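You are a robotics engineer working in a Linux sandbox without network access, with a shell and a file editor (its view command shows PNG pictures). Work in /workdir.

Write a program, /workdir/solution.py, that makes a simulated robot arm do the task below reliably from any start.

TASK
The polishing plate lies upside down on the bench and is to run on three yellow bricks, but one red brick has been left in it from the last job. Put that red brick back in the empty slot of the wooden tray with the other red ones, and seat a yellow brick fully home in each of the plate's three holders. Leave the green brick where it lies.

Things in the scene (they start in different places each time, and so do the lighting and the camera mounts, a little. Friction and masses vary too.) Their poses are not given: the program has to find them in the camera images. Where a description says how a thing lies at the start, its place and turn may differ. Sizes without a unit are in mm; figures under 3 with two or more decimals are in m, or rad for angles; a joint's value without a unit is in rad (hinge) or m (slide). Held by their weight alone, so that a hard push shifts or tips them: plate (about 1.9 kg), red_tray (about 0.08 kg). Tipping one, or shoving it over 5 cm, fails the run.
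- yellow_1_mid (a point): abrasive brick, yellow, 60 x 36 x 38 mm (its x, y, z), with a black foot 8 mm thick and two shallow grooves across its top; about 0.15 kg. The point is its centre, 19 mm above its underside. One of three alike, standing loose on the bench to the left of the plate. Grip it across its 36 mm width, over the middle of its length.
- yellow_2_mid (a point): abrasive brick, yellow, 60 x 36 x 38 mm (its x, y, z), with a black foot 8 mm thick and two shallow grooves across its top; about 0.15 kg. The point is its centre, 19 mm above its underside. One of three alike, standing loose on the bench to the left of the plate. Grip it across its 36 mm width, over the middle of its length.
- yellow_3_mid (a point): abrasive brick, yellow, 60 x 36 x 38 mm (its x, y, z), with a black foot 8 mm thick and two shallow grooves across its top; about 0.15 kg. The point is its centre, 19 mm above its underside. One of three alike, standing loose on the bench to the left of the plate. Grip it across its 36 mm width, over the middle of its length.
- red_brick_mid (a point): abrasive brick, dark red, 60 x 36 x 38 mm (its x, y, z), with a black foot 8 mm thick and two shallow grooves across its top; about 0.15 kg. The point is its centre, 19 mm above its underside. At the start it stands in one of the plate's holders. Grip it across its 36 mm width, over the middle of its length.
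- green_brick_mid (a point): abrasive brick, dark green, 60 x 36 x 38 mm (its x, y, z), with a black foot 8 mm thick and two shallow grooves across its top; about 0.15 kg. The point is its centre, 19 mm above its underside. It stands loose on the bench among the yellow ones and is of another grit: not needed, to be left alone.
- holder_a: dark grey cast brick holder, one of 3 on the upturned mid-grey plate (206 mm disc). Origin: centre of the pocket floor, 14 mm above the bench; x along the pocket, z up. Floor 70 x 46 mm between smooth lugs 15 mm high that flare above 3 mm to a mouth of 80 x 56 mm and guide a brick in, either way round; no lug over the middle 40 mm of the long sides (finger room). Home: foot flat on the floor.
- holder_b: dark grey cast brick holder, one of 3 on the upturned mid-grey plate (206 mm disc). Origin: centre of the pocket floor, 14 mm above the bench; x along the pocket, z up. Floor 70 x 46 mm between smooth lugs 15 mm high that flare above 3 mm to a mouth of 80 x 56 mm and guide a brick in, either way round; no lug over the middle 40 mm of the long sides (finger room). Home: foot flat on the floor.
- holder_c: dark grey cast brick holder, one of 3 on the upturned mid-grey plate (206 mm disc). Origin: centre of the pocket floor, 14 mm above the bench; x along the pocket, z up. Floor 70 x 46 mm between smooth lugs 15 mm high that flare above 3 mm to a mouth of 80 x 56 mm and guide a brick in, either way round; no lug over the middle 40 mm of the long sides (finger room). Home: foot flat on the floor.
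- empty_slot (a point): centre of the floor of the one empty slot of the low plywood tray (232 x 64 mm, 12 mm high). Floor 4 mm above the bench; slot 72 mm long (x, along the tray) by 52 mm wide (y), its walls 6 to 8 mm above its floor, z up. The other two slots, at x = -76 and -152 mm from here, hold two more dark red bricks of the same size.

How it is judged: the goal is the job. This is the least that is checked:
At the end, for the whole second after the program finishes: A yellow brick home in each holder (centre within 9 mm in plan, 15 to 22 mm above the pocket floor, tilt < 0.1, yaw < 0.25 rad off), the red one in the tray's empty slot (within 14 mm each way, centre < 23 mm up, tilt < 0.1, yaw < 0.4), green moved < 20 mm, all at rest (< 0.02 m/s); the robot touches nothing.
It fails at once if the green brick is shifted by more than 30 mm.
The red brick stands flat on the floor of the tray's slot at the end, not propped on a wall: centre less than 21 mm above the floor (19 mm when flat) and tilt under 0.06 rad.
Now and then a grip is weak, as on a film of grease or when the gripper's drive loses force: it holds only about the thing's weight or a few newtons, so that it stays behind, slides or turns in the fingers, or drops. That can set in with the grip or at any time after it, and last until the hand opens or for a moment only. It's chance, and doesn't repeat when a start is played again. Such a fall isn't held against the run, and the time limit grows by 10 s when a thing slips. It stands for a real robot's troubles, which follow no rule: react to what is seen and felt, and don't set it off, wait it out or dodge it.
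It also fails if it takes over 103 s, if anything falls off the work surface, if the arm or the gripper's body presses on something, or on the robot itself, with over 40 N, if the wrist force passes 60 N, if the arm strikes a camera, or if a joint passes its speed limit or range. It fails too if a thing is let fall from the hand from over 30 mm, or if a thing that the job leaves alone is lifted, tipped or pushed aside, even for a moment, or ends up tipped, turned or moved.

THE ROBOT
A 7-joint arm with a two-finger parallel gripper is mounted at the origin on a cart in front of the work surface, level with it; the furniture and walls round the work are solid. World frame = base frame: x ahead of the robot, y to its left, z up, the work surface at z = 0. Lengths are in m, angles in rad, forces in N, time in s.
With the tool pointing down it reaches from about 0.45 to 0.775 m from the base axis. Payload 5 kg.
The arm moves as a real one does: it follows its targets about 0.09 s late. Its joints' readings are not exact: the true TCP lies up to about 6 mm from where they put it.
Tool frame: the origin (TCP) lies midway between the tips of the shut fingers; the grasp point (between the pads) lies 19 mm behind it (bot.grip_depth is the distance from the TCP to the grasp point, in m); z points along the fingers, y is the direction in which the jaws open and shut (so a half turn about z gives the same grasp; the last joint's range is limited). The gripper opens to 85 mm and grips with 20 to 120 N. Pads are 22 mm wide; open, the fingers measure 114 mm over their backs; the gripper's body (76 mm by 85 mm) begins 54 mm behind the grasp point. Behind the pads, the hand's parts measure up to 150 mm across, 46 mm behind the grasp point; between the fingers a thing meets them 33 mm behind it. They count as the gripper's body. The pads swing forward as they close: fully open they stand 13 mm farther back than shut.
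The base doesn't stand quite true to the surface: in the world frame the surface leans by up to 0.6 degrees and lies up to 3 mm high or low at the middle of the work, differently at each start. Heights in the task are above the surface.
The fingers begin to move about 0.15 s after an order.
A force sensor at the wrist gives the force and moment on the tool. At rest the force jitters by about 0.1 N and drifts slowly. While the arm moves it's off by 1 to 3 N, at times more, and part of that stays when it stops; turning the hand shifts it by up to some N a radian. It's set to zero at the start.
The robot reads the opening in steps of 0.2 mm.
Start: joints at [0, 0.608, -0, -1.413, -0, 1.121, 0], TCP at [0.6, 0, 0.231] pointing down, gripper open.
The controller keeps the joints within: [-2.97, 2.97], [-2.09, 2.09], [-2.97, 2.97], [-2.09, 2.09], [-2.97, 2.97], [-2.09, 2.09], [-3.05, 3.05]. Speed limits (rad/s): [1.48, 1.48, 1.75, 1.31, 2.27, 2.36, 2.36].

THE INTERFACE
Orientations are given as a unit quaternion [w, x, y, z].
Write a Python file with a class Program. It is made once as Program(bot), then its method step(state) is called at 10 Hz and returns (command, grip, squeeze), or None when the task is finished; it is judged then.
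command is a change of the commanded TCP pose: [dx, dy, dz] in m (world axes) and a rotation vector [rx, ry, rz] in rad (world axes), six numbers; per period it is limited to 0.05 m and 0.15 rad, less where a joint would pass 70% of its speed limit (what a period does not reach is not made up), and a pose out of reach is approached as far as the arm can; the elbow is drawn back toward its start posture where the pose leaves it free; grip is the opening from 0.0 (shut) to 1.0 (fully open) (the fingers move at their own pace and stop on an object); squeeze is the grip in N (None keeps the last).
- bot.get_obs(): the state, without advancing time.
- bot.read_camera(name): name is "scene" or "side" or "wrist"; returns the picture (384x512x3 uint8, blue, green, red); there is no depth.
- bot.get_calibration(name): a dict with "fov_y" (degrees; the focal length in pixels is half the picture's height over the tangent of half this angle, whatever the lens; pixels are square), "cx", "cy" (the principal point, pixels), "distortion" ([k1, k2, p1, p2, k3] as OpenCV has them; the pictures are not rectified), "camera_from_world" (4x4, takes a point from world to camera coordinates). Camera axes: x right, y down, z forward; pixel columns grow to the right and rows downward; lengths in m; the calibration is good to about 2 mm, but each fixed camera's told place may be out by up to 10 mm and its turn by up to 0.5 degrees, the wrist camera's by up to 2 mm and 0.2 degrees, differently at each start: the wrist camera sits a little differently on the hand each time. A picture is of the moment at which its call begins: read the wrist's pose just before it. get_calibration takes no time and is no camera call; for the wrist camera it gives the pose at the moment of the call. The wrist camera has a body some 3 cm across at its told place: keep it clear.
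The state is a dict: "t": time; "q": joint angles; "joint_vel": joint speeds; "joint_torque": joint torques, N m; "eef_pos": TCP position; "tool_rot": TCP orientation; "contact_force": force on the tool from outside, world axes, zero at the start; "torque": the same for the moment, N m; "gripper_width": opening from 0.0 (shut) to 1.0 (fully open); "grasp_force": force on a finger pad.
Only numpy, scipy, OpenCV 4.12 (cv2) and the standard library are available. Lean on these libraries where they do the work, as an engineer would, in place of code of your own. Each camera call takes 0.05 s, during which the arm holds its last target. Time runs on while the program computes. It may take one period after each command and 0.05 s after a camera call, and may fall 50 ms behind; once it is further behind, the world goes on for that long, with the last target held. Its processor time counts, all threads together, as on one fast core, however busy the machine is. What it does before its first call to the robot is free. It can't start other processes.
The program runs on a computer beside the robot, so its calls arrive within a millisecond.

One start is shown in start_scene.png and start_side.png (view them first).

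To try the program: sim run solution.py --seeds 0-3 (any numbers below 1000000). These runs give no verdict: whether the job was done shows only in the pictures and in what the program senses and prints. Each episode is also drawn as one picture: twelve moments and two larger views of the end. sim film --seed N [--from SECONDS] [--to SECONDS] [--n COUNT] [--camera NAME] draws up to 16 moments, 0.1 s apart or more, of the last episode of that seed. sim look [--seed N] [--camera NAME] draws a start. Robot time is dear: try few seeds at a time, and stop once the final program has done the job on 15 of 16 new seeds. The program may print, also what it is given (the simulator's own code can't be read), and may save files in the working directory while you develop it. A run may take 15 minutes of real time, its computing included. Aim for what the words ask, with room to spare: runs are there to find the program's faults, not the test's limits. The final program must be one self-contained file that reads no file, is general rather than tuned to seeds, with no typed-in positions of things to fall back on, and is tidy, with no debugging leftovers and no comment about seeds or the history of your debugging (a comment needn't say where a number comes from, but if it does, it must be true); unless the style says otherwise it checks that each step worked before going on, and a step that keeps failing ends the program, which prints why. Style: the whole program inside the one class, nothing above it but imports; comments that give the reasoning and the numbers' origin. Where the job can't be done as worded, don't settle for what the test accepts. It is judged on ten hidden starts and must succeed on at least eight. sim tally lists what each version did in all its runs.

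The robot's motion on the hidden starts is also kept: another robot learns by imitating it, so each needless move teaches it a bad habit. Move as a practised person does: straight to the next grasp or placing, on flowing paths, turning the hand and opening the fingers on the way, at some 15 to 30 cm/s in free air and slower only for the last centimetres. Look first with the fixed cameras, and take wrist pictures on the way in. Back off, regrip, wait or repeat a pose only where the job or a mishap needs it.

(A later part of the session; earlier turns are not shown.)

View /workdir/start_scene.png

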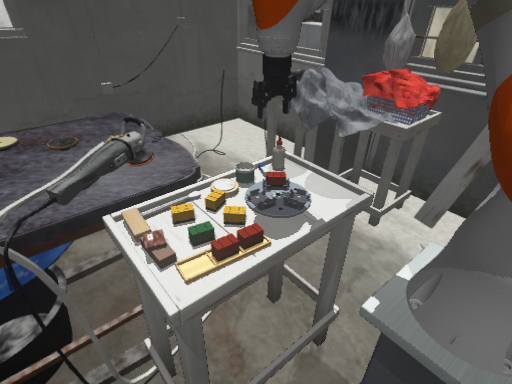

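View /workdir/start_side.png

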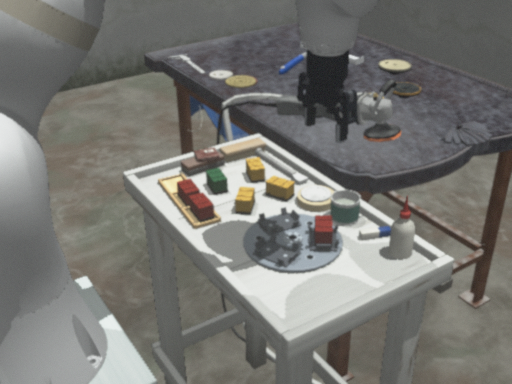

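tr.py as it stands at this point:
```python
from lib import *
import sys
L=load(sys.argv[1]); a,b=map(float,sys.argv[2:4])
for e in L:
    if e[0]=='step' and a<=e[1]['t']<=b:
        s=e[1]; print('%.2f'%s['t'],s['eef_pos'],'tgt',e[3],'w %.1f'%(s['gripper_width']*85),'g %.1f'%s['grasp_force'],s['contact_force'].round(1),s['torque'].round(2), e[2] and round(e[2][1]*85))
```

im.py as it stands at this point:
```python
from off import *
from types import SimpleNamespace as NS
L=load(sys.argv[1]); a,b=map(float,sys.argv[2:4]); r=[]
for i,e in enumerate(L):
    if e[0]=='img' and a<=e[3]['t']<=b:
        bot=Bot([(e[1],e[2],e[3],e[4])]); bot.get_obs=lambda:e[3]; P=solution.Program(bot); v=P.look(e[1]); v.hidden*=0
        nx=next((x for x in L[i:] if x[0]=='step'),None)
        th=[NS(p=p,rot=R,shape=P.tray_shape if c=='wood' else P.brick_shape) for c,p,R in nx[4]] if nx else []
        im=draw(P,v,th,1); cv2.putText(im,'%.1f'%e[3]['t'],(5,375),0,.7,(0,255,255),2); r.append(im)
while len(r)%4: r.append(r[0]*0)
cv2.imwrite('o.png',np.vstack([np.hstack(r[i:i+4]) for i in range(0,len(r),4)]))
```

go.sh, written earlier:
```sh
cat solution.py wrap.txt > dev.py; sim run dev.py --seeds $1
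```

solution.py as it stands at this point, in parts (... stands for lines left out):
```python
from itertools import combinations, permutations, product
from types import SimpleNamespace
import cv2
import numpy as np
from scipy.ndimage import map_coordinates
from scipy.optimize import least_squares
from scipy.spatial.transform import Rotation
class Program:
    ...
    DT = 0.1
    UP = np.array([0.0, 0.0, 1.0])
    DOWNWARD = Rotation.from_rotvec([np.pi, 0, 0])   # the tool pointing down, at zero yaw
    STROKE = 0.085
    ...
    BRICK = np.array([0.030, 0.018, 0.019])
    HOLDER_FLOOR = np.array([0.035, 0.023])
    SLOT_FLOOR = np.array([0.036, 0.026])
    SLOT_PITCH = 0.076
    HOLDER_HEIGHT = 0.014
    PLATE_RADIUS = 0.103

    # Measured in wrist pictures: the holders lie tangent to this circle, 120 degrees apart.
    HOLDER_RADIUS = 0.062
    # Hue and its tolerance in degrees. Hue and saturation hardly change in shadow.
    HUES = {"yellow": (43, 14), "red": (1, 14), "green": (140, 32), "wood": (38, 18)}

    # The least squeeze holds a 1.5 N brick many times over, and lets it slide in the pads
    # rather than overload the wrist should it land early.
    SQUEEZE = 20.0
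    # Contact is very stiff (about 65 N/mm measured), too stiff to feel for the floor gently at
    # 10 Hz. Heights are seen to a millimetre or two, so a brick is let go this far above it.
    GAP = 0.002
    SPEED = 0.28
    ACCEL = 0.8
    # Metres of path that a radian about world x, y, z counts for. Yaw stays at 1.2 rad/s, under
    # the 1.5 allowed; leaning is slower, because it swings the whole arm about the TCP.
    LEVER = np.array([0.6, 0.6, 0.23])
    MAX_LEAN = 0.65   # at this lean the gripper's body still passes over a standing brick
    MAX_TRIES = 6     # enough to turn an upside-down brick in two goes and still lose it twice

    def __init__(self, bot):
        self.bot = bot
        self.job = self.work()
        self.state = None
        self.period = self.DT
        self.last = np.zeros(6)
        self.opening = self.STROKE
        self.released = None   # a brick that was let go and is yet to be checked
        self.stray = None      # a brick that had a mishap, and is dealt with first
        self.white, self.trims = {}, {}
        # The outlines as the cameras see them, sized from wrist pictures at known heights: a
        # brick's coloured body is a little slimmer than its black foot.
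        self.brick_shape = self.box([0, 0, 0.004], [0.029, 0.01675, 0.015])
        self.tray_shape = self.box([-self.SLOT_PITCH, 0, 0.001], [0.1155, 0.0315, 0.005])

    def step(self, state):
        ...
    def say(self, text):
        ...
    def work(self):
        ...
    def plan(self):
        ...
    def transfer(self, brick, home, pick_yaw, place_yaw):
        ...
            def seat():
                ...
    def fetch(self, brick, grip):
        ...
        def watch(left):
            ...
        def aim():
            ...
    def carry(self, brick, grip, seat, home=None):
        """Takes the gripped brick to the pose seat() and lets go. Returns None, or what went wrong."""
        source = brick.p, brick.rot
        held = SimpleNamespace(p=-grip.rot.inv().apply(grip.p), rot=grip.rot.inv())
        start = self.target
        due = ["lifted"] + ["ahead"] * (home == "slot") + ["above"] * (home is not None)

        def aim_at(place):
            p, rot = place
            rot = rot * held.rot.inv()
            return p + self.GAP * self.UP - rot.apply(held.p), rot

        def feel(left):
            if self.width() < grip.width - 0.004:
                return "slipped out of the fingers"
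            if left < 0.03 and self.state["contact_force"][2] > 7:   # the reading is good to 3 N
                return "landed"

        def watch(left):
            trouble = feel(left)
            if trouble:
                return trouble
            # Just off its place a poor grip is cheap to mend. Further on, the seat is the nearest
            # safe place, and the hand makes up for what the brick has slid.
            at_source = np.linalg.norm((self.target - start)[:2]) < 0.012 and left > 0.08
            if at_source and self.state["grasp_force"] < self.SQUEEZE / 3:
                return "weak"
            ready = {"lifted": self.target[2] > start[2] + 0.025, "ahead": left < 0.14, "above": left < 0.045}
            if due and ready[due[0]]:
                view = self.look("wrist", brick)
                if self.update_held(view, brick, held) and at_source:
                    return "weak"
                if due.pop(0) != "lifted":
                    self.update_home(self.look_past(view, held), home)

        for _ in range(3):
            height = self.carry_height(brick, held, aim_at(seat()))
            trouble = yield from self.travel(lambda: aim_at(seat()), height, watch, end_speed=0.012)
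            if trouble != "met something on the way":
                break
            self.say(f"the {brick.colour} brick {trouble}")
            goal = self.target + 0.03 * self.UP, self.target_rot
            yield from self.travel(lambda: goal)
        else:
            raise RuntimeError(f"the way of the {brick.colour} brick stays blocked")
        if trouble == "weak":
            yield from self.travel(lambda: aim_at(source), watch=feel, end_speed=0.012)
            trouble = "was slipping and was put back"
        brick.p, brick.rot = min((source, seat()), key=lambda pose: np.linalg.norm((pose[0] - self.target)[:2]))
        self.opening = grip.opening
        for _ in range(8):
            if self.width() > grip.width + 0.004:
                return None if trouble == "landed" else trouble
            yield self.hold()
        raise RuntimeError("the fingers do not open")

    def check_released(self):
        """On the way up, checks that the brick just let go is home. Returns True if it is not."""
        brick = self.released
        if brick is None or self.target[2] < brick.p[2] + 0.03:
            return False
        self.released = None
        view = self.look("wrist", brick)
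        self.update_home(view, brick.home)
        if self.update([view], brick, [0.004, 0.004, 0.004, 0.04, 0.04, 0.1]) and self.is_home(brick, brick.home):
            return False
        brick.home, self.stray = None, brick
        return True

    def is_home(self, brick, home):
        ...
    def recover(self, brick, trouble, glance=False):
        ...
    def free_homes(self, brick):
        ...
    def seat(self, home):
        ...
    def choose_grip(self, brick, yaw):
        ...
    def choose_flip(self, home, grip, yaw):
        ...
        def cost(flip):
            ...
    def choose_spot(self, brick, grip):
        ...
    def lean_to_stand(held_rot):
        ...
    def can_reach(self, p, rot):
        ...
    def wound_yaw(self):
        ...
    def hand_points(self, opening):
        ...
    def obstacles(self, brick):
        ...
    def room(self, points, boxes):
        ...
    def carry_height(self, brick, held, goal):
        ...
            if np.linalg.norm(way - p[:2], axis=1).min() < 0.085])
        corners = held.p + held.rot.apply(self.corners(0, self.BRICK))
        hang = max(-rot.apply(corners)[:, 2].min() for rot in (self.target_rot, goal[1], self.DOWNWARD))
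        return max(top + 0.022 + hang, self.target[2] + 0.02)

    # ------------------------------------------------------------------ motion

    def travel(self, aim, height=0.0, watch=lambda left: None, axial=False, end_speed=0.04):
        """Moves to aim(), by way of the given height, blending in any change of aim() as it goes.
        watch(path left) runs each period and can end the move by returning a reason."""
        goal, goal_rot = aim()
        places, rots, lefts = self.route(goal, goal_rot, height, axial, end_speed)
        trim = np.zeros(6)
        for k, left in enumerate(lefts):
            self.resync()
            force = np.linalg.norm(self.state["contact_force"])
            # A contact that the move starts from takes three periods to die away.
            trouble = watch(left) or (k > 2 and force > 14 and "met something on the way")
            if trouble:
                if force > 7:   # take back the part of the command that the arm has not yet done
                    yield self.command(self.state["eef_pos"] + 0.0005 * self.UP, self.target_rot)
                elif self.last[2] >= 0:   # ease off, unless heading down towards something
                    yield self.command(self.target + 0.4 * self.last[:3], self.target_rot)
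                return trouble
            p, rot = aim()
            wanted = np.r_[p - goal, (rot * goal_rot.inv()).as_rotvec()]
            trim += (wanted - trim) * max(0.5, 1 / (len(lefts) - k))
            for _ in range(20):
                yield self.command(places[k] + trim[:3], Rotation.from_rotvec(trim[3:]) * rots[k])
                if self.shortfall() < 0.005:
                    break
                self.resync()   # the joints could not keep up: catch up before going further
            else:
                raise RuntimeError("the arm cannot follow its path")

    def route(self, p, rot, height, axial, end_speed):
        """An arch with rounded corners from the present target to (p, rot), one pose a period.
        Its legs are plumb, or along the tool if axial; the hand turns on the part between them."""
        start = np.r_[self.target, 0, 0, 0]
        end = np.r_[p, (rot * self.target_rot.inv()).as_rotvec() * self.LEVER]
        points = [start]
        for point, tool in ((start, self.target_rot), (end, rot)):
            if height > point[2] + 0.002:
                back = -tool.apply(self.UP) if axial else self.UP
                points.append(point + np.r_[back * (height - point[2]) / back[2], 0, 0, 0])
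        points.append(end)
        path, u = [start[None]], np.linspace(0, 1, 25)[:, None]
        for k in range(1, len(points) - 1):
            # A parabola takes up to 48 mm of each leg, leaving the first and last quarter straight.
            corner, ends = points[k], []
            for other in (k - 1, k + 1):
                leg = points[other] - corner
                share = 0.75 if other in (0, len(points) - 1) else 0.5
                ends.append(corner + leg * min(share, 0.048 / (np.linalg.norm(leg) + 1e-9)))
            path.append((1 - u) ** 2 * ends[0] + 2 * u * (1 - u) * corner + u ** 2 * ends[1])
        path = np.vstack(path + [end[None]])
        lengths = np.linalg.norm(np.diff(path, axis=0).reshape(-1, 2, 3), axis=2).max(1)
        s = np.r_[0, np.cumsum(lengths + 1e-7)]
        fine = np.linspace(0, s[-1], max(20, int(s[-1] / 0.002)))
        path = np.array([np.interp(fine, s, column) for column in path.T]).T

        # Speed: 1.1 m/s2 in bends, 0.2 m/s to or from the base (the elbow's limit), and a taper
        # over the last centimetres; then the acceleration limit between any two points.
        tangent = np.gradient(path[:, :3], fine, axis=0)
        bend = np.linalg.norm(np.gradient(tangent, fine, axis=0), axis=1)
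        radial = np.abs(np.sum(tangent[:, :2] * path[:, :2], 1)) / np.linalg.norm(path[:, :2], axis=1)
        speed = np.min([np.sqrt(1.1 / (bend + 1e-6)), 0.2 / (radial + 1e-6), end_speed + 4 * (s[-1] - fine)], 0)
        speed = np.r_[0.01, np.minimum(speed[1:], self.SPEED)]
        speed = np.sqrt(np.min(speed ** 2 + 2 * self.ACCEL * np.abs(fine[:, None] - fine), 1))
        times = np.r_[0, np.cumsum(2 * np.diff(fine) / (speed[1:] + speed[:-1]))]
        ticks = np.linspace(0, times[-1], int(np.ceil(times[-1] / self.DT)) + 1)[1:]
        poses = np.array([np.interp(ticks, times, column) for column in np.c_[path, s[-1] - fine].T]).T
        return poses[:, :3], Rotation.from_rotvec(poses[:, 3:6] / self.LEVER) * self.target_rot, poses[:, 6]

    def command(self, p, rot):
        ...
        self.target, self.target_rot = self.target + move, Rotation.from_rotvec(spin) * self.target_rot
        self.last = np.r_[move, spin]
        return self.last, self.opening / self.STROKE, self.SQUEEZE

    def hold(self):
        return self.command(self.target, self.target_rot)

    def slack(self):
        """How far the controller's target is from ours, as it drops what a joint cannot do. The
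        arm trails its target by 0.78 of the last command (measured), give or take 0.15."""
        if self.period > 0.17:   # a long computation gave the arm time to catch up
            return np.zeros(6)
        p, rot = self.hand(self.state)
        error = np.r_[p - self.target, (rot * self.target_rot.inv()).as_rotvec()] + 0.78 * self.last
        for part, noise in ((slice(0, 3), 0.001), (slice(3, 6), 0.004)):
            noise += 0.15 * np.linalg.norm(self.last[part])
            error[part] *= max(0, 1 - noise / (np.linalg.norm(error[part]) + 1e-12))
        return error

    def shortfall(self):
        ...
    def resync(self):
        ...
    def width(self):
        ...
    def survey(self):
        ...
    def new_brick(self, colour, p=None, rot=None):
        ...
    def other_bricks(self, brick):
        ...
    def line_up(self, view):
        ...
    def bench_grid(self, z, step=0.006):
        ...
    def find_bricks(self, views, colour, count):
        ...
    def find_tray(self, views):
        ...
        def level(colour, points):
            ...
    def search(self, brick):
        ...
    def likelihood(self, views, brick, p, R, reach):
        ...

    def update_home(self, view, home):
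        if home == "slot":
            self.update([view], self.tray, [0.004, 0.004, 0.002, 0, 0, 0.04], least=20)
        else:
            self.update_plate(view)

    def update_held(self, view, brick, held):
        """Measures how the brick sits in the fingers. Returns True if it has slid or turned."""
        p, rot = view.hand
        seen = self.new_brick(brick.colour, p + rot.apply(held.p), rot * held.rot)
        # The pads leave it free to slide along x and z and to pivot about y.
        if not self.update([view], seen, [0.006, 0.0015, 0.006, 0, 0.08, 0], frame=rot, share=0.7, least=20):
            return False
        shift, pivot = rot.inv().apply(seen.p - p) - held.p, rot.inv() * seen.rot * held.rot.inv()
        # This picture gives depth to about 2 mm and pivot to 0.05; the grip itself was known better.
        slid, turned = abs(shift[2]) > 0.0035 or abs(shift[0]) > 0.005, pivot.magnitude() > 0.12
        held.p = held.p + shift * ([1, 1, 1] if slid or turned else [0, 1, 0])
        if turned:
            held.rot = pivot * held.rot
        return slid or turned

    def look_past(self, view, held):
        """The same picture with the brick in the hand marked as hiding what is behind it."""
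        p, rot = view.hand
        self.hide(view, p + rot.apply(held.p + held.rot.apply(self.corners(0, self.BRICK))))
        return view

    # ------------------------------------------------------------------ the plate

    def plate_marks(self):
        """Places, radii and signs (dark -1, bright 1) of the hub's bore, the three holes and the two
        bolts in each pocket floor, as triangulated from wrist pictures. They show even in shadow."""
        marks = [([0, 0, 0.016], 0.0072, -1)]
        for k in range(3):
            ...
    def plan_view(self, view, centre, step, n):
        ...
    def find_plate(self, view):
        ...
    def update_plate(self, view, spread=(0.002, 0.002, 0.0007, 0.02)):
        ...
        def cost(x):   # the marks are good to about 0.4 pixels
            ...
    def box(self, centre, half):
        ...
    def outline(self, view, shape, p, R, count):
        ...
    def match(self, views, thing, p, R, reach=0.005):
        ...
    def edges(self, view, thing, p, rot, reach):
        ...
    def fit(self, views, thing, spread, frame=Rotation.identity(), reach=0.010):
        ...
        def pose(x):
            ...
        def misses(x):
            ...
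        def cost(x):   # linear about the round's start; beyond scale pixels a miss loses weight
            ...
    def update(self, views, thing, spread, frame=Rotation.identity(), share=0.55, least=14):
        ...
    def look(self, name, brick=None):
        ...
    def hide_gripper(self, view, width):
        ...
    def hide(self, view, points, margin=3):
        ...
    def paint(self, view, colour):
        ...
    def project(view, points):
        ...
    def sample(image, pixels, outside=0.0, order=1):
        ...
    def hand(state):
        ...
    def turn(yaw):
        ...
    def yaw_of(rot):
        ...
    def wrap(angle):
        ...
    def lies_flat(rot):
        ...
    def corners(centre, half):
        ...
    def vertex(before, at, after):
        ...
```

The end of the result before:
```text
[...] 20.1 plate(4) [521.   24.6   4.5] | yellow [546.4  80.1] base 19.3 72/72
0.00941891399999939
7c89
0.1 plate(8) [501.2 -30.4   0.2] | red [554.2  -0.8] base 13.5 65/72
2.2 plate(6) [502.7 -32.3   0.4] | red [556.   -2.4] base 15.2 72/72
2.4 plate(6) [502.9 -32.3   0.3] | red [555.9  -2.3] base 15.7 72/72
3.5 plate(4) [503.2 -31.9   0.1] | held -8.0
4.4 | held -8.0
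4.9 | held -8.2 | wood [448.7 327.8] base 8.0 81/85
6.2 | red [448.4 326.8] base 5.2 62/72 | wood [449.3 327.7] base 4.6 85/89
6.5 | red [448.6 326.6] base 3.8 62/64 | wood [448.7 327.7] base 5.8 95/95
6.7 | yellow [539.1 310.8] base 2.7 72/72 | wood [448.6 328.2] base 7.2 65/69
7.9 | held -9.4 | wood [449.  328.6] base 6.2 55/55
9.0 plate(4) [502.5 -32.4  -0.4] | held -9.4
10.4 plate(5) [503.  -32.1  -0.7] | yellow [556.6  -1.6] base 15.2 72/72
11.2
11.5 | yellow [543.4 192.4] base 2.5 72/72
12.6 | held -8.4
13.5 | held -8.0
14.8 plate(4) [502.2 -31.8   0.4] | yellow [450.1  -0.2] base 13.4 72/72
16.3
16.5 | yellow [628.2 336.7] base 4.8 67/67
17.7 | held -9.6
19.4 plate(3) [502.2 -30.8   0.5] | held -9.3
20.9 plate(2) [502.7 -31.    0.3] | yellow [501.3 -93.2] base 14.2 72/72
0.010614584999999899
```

```bash
cd /workdir; python3 - <<'E'
s=open('solution.py').read()
def rep(a,b):
    global s
    assert s.count(a)==1,a
    s=s.replace(a,b)
rep("[0.1155, 0.0315, 0.005]","[0.1157, 0.0317, 0.005]")
rep('''    # The least squeeze holds a 1.5 N brick many times over, and lets it slide in the pads
    # rather than overload the wrist should it land early.
''','''    # The least squeeze holds a 1.5 N brick many times over. The pads swing forward as they close,
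    # and a harder one would press the brick down harder.
''')
rep('''    # Contact is very stiff (about 65 N/mm measured), too stiff to feel for the floor gently at
    # 10 Hz. Heights are seen to a millimetre or two, so a brick is let go this far above it.
    GAP = 0.002
''','''    # Contact is very stiff (about 65 N/mm measured), too stiff to feel for the floor gently at
    # 10 Hz. Heights are seen to about 1 mm, so a brick is let go just above it, and comes in so
    # slowly that an early touch stays under the wrist's 60 N for the period it takes to notice.
    GAP = 0.0025
    CREEP = 0.006
''')
a=s.index('        start = self.target\n        due ='); b=s.index("    def check_released")
s=s[:a]+'''        held.force = None   # the grip force when the brick was last seen in the fingers
        start, first = self.target, held.p
        due = ["lifted"] + ["ahead"] * (home == "slot") + ["above"]

        def aim_at(place):
            p, rot = place
            rot = rot * held.rot.inv()
            return p + self.GAP * self.UP - rot.apply(held.p), rot

        def watch(left):
            if self.width() < grip.width - 0.004:
                return "slipped out of the fingers"
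            # The grip force is steady to 0.2 N, and changes when the brick moves along the pads.
            force = self.state["grasp_force"]
            stirred = held.force is not None and abs(force - held.force) > 0.6
            if (left < 0.03 and self.state["contact_force"][2] > 7) or (left < 0.005 and stirred):
                return "landed"   # the wrist force is good to 3 N
            ready = {"lifted": self.target[2] > start[2] + 0.025, "ahead": left < 0.12, "above": left < 0.03}
            planned = due.pop(0) if due and ready[due[0]] else None
            if planned or stirred:
                view = self.look("wrist", brick)
                self.update_held(view, brick, held)
                held.force = force
                if planned in ("ahead", "above") and home is not None:
                    self.update_home(view, home)
            # Just off its place a failing grip is cheap to mend. Further on, the seat is the nearest
            # safe place, and the hand makes up for what the brick has slid.
            failing = force < self.SQUEEZE / 3 or np.linalg.norm(held.p - first) > 0.008
            if failing and left > 0.08 and np.linalg.norm((self.target - start)[:2]) < 0.012:
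                return "weak"
            if left < 1.5 * self.CREEP * self.DT:
                self.opening = grip.opening   # the fingers start late, so they part as the arm stops

        for _ in range(3):
            height = self.carry_height(brick, held, aim_at(seat()))
            trouble = yield from self.travel(lambda: aim_at(seat()), height, watch, landing=True)
            if trouble != "met something on the way":
                break
            self.say(f"the {brick.colour} brick {trouble}")
            goal = self.target + 0.03 * self.UP, self.target_rot
            yield from self.travel(lambda: goal)
        else:
            raise RuntimeError(f"the way of the {brick.colour} brick stays blocked")
        if trouble == "weak":
            due.clear()
            yield from self.travel(lambda: aim_at(source), watch=watch, landing=True)
            trouble = "was slipping and was put back"
        brick.p, brick.rot = min((source, seat()), key=lambda pose: np.linalg.norm((pose[0] - self.target)[:2]))
        self.opening = grip.opening
        for _ in range(8):
            if self.width() > grip.width + 0.004:
                return None if trouble == "landed" else trouble
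            yield self.yield_to_contact() if self.state["contact_force"][2] > 7 else self.hold()
        raise RuntimeError("the fingers do not open")

'''+s[b:]
rep('''        held = SimpleNamespace(p=-grip.rot.inv().apply(grip.p), rot=grip.rot.inv())
        held.force = None   # the grip force when the brick was last seen in the fingers
''','''        # The brick's pose in the tool's frame, and the grip force when that was last seen.
        held = SimpleNamespace(p=-grip.rot.inv().apply(grip.p), rot=grip.rot.inv(), force=None)
''')
rep("axial=False, end_speed=0.04):","axial=False, landing=False):")
rep("self.route(goal, goal_rot, height, axial, end_speed)","self.route(goal, goal_rot, height, axial, landing)")
rep("def route(self, p, rot, height, axial, end_speed):","def route(self, p, rot, height, axial, landing):")
rep('''        speed = np.min([np.sqrt(1.1 / (bend + 1e-6)), 0.2 / (radial + 1e-6), end_speed + 4 * (s[-1] - fine)], 0)
''','''        left = s[-1] - fine
        taper = np.maximum(self.CREEP, 5 * left - 0.002) if landing else 0.04 + 4 * left
        speed = np.min([np.sqrt(1.1 / (bend + 1e-6)), 0.2 / (radial + 1e-6), taper], 0)
''')
rep("np.c_[path, s[-1] - fine]","np.c_[path, left]")
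rep("        fine = np.linspace(0, s[-1], max(20, int(s[-1] / 0.002)))","        fine = np.linspace(0, s[-1], max(20, int(s[-1] / 0.001)))")
rep('''                if force > 7:   # take back the part of the command that the arm has not yet done
                    yield self.command(self.state["eef_pos"] + 0.0005 * self.UP, self.target_rot)
''','''                if force > 7:
                    yield self.yield_to_contact()
''')
rep('''    def slack(self):''','''    def yield_to_contact(self):
        """Takes back what the arm has not yet done of its commands, and a millimetre more."""
        return self.command(self.state["eef_pos"] + 0.001 * self.UP, self.target_rot)

    def slack(self):''')
a=s.index('    def update_held'); b=s.index("    # ------------------------------------------------------------------ the plate")
s=s[:a]+'''    def update_held(self, view, brick, held):
        """Measures how the brick sits in the fingers, then masks it out of the picture."""
        p, rot = view.hand
        seen = self.new_brick(brick.colour, p + rot.apply(held.p), rot * held.rot)
        seen.samples = 20
        # The pads leave it free to slide along x and z and to pivot about y. Its small play along
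        # y is the camera's own offset, which thereby cancels against the seat's.
        if self.update([view], seen, [0.006, 0.0015, 0.006, 0, 0.05, 0], frame=rot, share=0.75, least=32):
            lowest = held.p[2] - 0.002   # it cannot slide upward, but a like colour behind it could suggest so
            held.p = np.maximum(rot.inv().apply(seen.p - p), [-np.inf, -np.inf, lowest])
            if (rot.inv() * seen.rot * held.rot.inv()).magnitude() > 0.05:   # twice this picture's noise
                held.rot = rot.inv() * seen.rot
        self.hide(view, seen.p + seen.rot.apply(self.corners(0, self.BRICK)))

'''+s[b:]
rep("lowest = held.p[2] - 0.002 ","highest = held.p[2] - 0.002 "); rep("-np.inf, lowest]","-np.inf, highest]")
open('solution.py','w').write(s)
w=open('wrap.txt').read()
w=w.replace("        if r: s.say('  slid","        if abs(h.p-p).max()>.0025 or abs(s.lean_to_stand(h.rot))>.04: s.say('  slid")
open('wrap.txt','w').write(w)
E
sh go.sh 4-9
```

```text
seed 4: ran (22.24 s, 0.34 s of it while the program computed)
  peaks (forces smoothed over 0.04 s; joint_speed as a share of its limit): {'wrist_N': 7.27, 'joint_speed': 0.6}
  printed:
    /workdir/data/run_6fe2.pkl
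      4.7 s:   update failed: red[0.006, 0.0015, 0.006, 0, 0.05, 0]
      6.5 s:   home? slot True off [ 0.7  4.3 -1.8] yaw -0.00 tilt 0.01
     11.4 s:   home? 2 True off [-0.5  0.2 -0.5] yaw -0.00 tilt 0.01
     15.5 s:   home? 0 True off [ 0.4 -0.5 -0.5] yaw -0.02 tilt 0.01
     20.6 s:   home? 1 True off [-0.6 -0.2  0.1] yaw -0.01 tilt 0.01
     20.9 s: done: all four bricks were seen home
seed 5: ran (21.56 s, 0.36 s of it while the program computed)
  peaks (forces smoothed over 0.04 s; joint_speed as a share of its limit): {'wrist_N': 6.76, 'joint_speed': 0.6}
  printed:
    /workdir/data/run_2090.pkl
      5.5 s:   home? slot True off [-1.8  2.6 -0.9] yaw -0.01 tilt 0.02
     10.5 s:   home? 2 True off [ 1.   1.  -1.7] yaw -0.00 tilt 0.01
     15.0 s:   home? 0 True off [-1.4 -0.6  0.3] yaw -0.00 tilt 0.00
     19.9 s:   home? 1 True off [-0.1 -0.8  0.1] yaw -0.00 tilt 0.00
     20.3 s: done: all four bricks were seen home
seed 6: ran (21.71 s, 0.41 s of it while the program computed)
  peaks (forces smoothed over 0.04 s; joint_speed as a share of its limit): {'wrist_N': 5.67, 'joint_speed': 0.54}
  printed:
    /workdir/data/run_7048.pkl
      5.8 s:   home? slot True off [-3.1  0.5 -0.4] yaw 0.01 tilt 0.02
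     10.6 s:   home? 1 True off [0.3 1.4 0.1] yaw -0.00 tilt 0.01
     15.6 s:   home? 2 True off [ 1.4  0.1 -1.4] yaw 0.01 tilt 0.01
     20.1 s:   home? 0 True off [ 0.3  0.3 -0.5] yaw -0.00 tilt 0.00
     20.4 s: done: all four bricks were seen home
seed 7: ran (22.03 s, 0.33 s of it while the program computed)
  peaks (forces smoothed over 0.04 s; joint_speed as a share of its limit): {'wrist_N': 7.19, 'joint_speed': 0.57}
  printed:
    /workdir/data/run_ea38.pkl
      2.5 s:   slid [ 0.7 -0.7  3.6] rot 0.0
      5.5 s:   home? slot True off [-0.4  0.3  0. ] yaw 0.01 tilt 0.02
      9.9 s:   home? 0 True off [-0.1  0.5  0.9] yaw -0.00 tilt 0.01
     14.4 s:   home? 1 True off [0.3 1.2 0.6] yaw 0.00 tilt 0.01
     20.4 s:   home? 2 True off [-1.  -0.2 -1. ] yaw -0.00 tilt 0.01
     20.7 s: done: all four bricks were seen home
seed 8: ran (21.77 s, 0.38 s of it while the program computed)
  peaks (forces smoothed over 0.04 s; joint_speed as a share of its limit): {'wrist_N': 5.77, 'joint_speed': 0.57}
  printed:
    /workdir/data/run_0eed.pkl
      5.2 s:   home? slot True off [-0.3 -1.9 -1. ] yaw -0.01 tilt 0.01
     10.1 s:   home? 2 True off [-1.1  0.3 -0.2] yaw -0.00 tilt 0.01
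     14.7 s:   home? 0 True off [1.2 0.3 0. ] yaw -0.02 tilt 0.00
     20.1 s:   home? 1 True off [-0.3 -1.2  0.5] yaw 0.00 tilt 0.00
     20.5 s: done: all four bricks were seen home
seed 9: ran (22.77 s, 0.72 s of it while the program computed)
  peaks (forces smoothed over 0.04 s; joint_speed as a share of its limit): {'wrist_N': 5.49, 'joint_speed': 0.5}
  printed:
    /workdir/data/run_509f.pkl
      2.4 s:   slid [0.3 0.9 3.9] rot 0.0
      3.8 s:   update failed: red[0.006, 0.0015, 0.006, 0, 0.05, 0]
      5.1 s:   home? slot False off [-7.5  0.8  1.4] yaw -0.02 tilt 0.03
      5.3 s: the red brick was not seen home
      6.2 s:   home? slot True off [-2.6  0.4 -4.5] yaw -0.03 tilt 0.00
     11.0 s:   home? 2 True off [-0.7  0.  -0.8] yaw -0.00 tilt 0.01
     16.3 s:   home? 0 True off [ 0.3 -2.3 -0.4] yaw -0.01 tilt 0.01
     21.1 s:   home? 1 True off [ 0.7 -0.8  0.3] yaw -0.00 tilt 0.01
     21.5 s: done: all four bricks were seen home
seed 4 drawn, picture: /workdir/pics/film_22_4.png
seed 5 drawn, picture: /workdir/pics/film_22_5.png
seed 6 drawn, picture: /workdir/pics/film_22_6.png
seed 7 drawn, picture: /workdir/pics/film_22_7.png
seed 8 drawn, picture: /workdir/pics/film_22_8.png
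seed 9 drawn, picture: /workdir/pics/film_22_9.png
6 run
```

```bash
cd /workdir; python3 tr.py 509f 1.8 5.3; python3 tr.py ea38 2.0 2.9; python3 im.py 509f 3.5 6.5; cp o.png a.png;  python3 im.py 6fe2 4.5 7; cp o.png b.png; python3 im.py 7048 4 6.6; python3 -c "
import cv2,numpy as np
cv2.imwrite('o.png',np.vstack([cv2.imread('a.png'),cv2.imread('b.png')[:384],cv2.imread('o.png')[:384]]))"
```

View /workdir/o.png

```text
1.89 [0.5164 0.0614 0.031 ] tgt [0.5165 0.0613 0.027 ] w 55.9 g 0.0 [ 0.5  0.2 -0.1] [-0.01  0.01 -0.02] 0
1.99 [0.5164 0.0613 0.0274] tgt [0.5165 0.0613 0.027 ] w 50.2 g 0.0 [-0.1 -0.5 -1.2] [ 0.01 -0.    0.02] 0
2.09 [0.5164 0.0613 0.027 ] tgt [0.5165 0.0613 0.0319] w 35.5 g 15.0 [-2.9  3.1 18.8] [0.45 0.28 0.01] 0
2.19 [0.5163 0.0613 0.0285] tgt [0.5165 0.0614 0.0446] w 35.5 g 20.2 [-0.1  0.2 -2.6] [ 0.01  0.01 -0.  ] 0
2.29 [0.5162 0.0613 0.0354] tgt [0.5157 0.0646 0.0639] w 35.5 g 20.2 [-0.2  0.2 -3.2] [-0.01  0.   -0.  ] 0
2.39 [0.5161 0.0624 0.0496] tgt [0.5128 0.0743 0.0803] w 35.5 g 22.1 [ 0.9 -0.3 -2.1] [-0.04 -0.01  0.  ] 0
2.54 [0.5148 0.0675 0.0687] tgt [0.5086 0.0906 0.0874] w 35.5 g 22.1 [ 0.3 -1.6 -3.1] [-0.11 -0.01  0.02] 0
2.64 [0.5119 0.0786 0.0812] tgt [0.5027 0.1139 0.0881] w 35.5 g 22.1 [ 1.3 -1.  -0.5] [-0.1  -0.04  0.  ] 0
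2.74 [0.5074 0.0965 0.087 ] tgt [0.496  0.1407 0.0884] w 35.5 g 22.1 [ 0.6 -1.7 -0.4] [-0.07 -0.04  0.01] 0
2.84 [0.5013 0.1204 0.0881] tgt [0.4893 0.1675 0.0885] w 35.5 g 22.1 [-0.9 -0.  -1.5] [-0.04 -0.01 -0.  ] 0
2.94 [0.4946 0.1469 0.0883] tgt [0.4826 0.1944 0.0886] w 35.5 g 22.1 [ 1.5  0.6 -1.9] [0.   0.   0.02] 0
3.04 [0.488  0.1738 0.0884] tgt [0.476  0.2212 0.0886] w 35.5 g 22.1 [ 0.4 -0.9 -1.7] [ 0.01 -0.02  0.  ] 0
3.14 [0.4813 0.2006 0.0885] tgt [0.4693 0.2481 0.0886] w 35.5 g 22.1 [-0.3  0.2 -1.7] [-0.   -0.02 -0.02] 0
3.24 [0.4746 0.2274 0.0885] tgt [0.4626 0.2749 0.0886] w 35.5 g 22.1 [ 1.1  0.1 -2.8] [ 0.01 -0.02 -0.  ] 0
3.34 [0.468  0.2543 0.0885] tgt [0.4554 0.3    0.0884] w 35.5 g 22.1 [ 0.2 -0.5 -0.5] [-0.01 -0.01 -0.  ] 0
3.49 [0.4606 0.2822 0.0884] tgt [0.4488 0.3246 0.0882] w 35.5 g 22.1 [-0.  -3.  -1.8] [-0.19 -0.07 -0.01] 0
3.59 [0.4541 0.3056 0.0883] tgt [0.4439 0.3434 0.0862] w 35.5 g 22.1 [ 0.2 -0.1 -2.8] [-0. -0. -0.] 0
3.69 [0.4479 0.3285 0.0876] tgt [0.4405 0.3565 0.0762] w 35.5 g 22.1 [-0.4  0.4 -1.9] [ 0.05  0.01 -0.  ] 0
3.79 [0.4434 0.3461 0.0832] tgt [0.4394 0.3635 0.06  ] w 35.5 g 22.1 [-0.4  0.3 -1. ] [ 0.07 -0.01  0.  ] 0
3.94 [0.4403 0.3586 0.0712] tgt [0.4393 0.3651 0.0484] w 35.5 g 22.1 [ 0.5 -0.1  0. ] [-0.02 -0.02 -0.  ] 0
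4.04 [0.4394 0.3635 0.0576] tgt [0.4394 0.3653 0.0412] w 35.5 g 22.1 [-0.8  1.3 -3. ] [0.05 0.02 0.  ] 0
4.14 [0.4392 0.365  0.0471] tgt [0.4394 0.3654 0.0369] w 35.5 g 22.1 [-0.2  0.5 -2.8] [-0.  0. -0.] 0
4.24 [0.4392 0.3652 0.0404] tgt [0.4395 0.3654 0.0343] w 35.5 g 22.1 [-0.1  0.1 -1.8] [-0.01 -0.01 -0.01] 0
4.34 [0.4393 0.3653 0.0364] tgt [0.4395 0.3655 0.0327] w 35.5 g 22.1 [-0.3  0.7 -2. ] [0. 0. 0.] 0
4.44 [0.4394 0.3654 0.0339] tgt [0.4395 0.3655 0.0317] w 35.5 g 22.1 [-0.2  0.7 -2.3] [ 0.01 -0.01 -0.01] 0
4.54 [0.4394 0.3654 0.0324] tgt [0.4395 0.3655 0.031 ] w 35.5 g 22.1 [-0.3  0.3 -1.9] [ 0.01 -0.   -0.04] 0
4.64 [0.4394 0.3654 0.0315] tgt [0.4395 0.3655 0.0303] w 35.5 g 22.1 [-0.1  0.3 -1.7] [0.   0.   0.01] 56
4.74 [0.4394 0.3654 0.0308] tgt [0.4395 0.3655 0.0297] w 35.5 g 22.1 [-0.1 -0.1 -1.7] [-0.    0.01 -0.  ] 56
4.84 [0.4395 0.3654 0.0302] tgt [0.4395 0.3655 0.0346] w 41.2 g 0.0 [-0.2  0.3  0.1] [-0.01 -0.   -0.02] 56
4.94 [0.4394 0.3654 0.0313] tgt [0.4395 0.3655 0.0472] w 55.3 g 0.0 [-0.7  0.4 -0.7] [ 0.02 -0.01 -0.02] 56
5.04 [0.4393 0.3653 0.0381] tgt [0.4403 0.3637 0.0668] w 55.9 g 0.0 [-0.3 -0.2 -1.9] [ 0.01 -0.01 -0.01] 56
5.14 [0.4397 0.3648 0.0523] tgt [0.4406 0.3631 0.0747] w 55.9 g 0.0 [-0.7  0.6 -1.3] [ 0.02 -0.   -0.01] 56
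5.29 [0.4405 0.3636 0.069 ] tgt [0.4406 0.3631 0.079 ] w 55.9 g 0.0 [-0.1  0.  -0.9] [-0.    0.01 -0.  ] 56
2.08 [ 0.503  -0.1075  0.0279] tgt [ 0.5032 -0.1075  0.0275] w 50.2 g 0.0 [-0.3  0.1 -0.5] [ 0.    0.01 -0.01] 0
2.18 [ 0.5031 -0.1075  0.0275] tgt [ 0.5032 -0.1075  0.0322] w 35.5 g 15.5 [-1.5  4.7 17.5] [1.56 0.   0.02] 0
2.28 [ 0.503  -0.1075  0.029 ] tgt [ 0.5032 -0.1075  0.0445] w 35.5 g 20.2 [-0.4  0.2 -2.8] [0.   0.   0.01] 0
2.38 [ 0.5029 -0.1075  0.0356] tgt [ 0.5027 -0.1041  0.063 ] w 35.5 g 19.1 [ 0.5  0.4 -3.1] [ 0.02 -0.    0.  ] 0
2.48 [ 0.5028 -0.1064  0.0492] tgt [ 0.5015 -0.0945  0.0784] w 35.3 g 25.2 [ 1.  -0.  -2.7] [-0.02 -0.01 -0.  ] 0
2.63 [ 0.5022 -0.1012  0.0675] tgt [ 0.4992 -0.0779  0.0849] w 35.3 g 25.2 [-0.  -1.7 -3.4] [-0.09  0.01 -0.02] 0
2.73 [ 0.5011 -0.0901  0.0792] tgt [ 0.496  -0.0553  0.0855] w 35.3 g 25.2 [ 1.9 -1.6 -1.2] [-0.07 -0.03 -0.01] 0
2.83 [ 0.4987 -0.0722  0.0845] tgt [ 0.4921 -0.0285  0.0857] w 35.3 g 25.2 [-0.3 -1.1 -1.2] [-0.05 -0.02  0.01] 0
```

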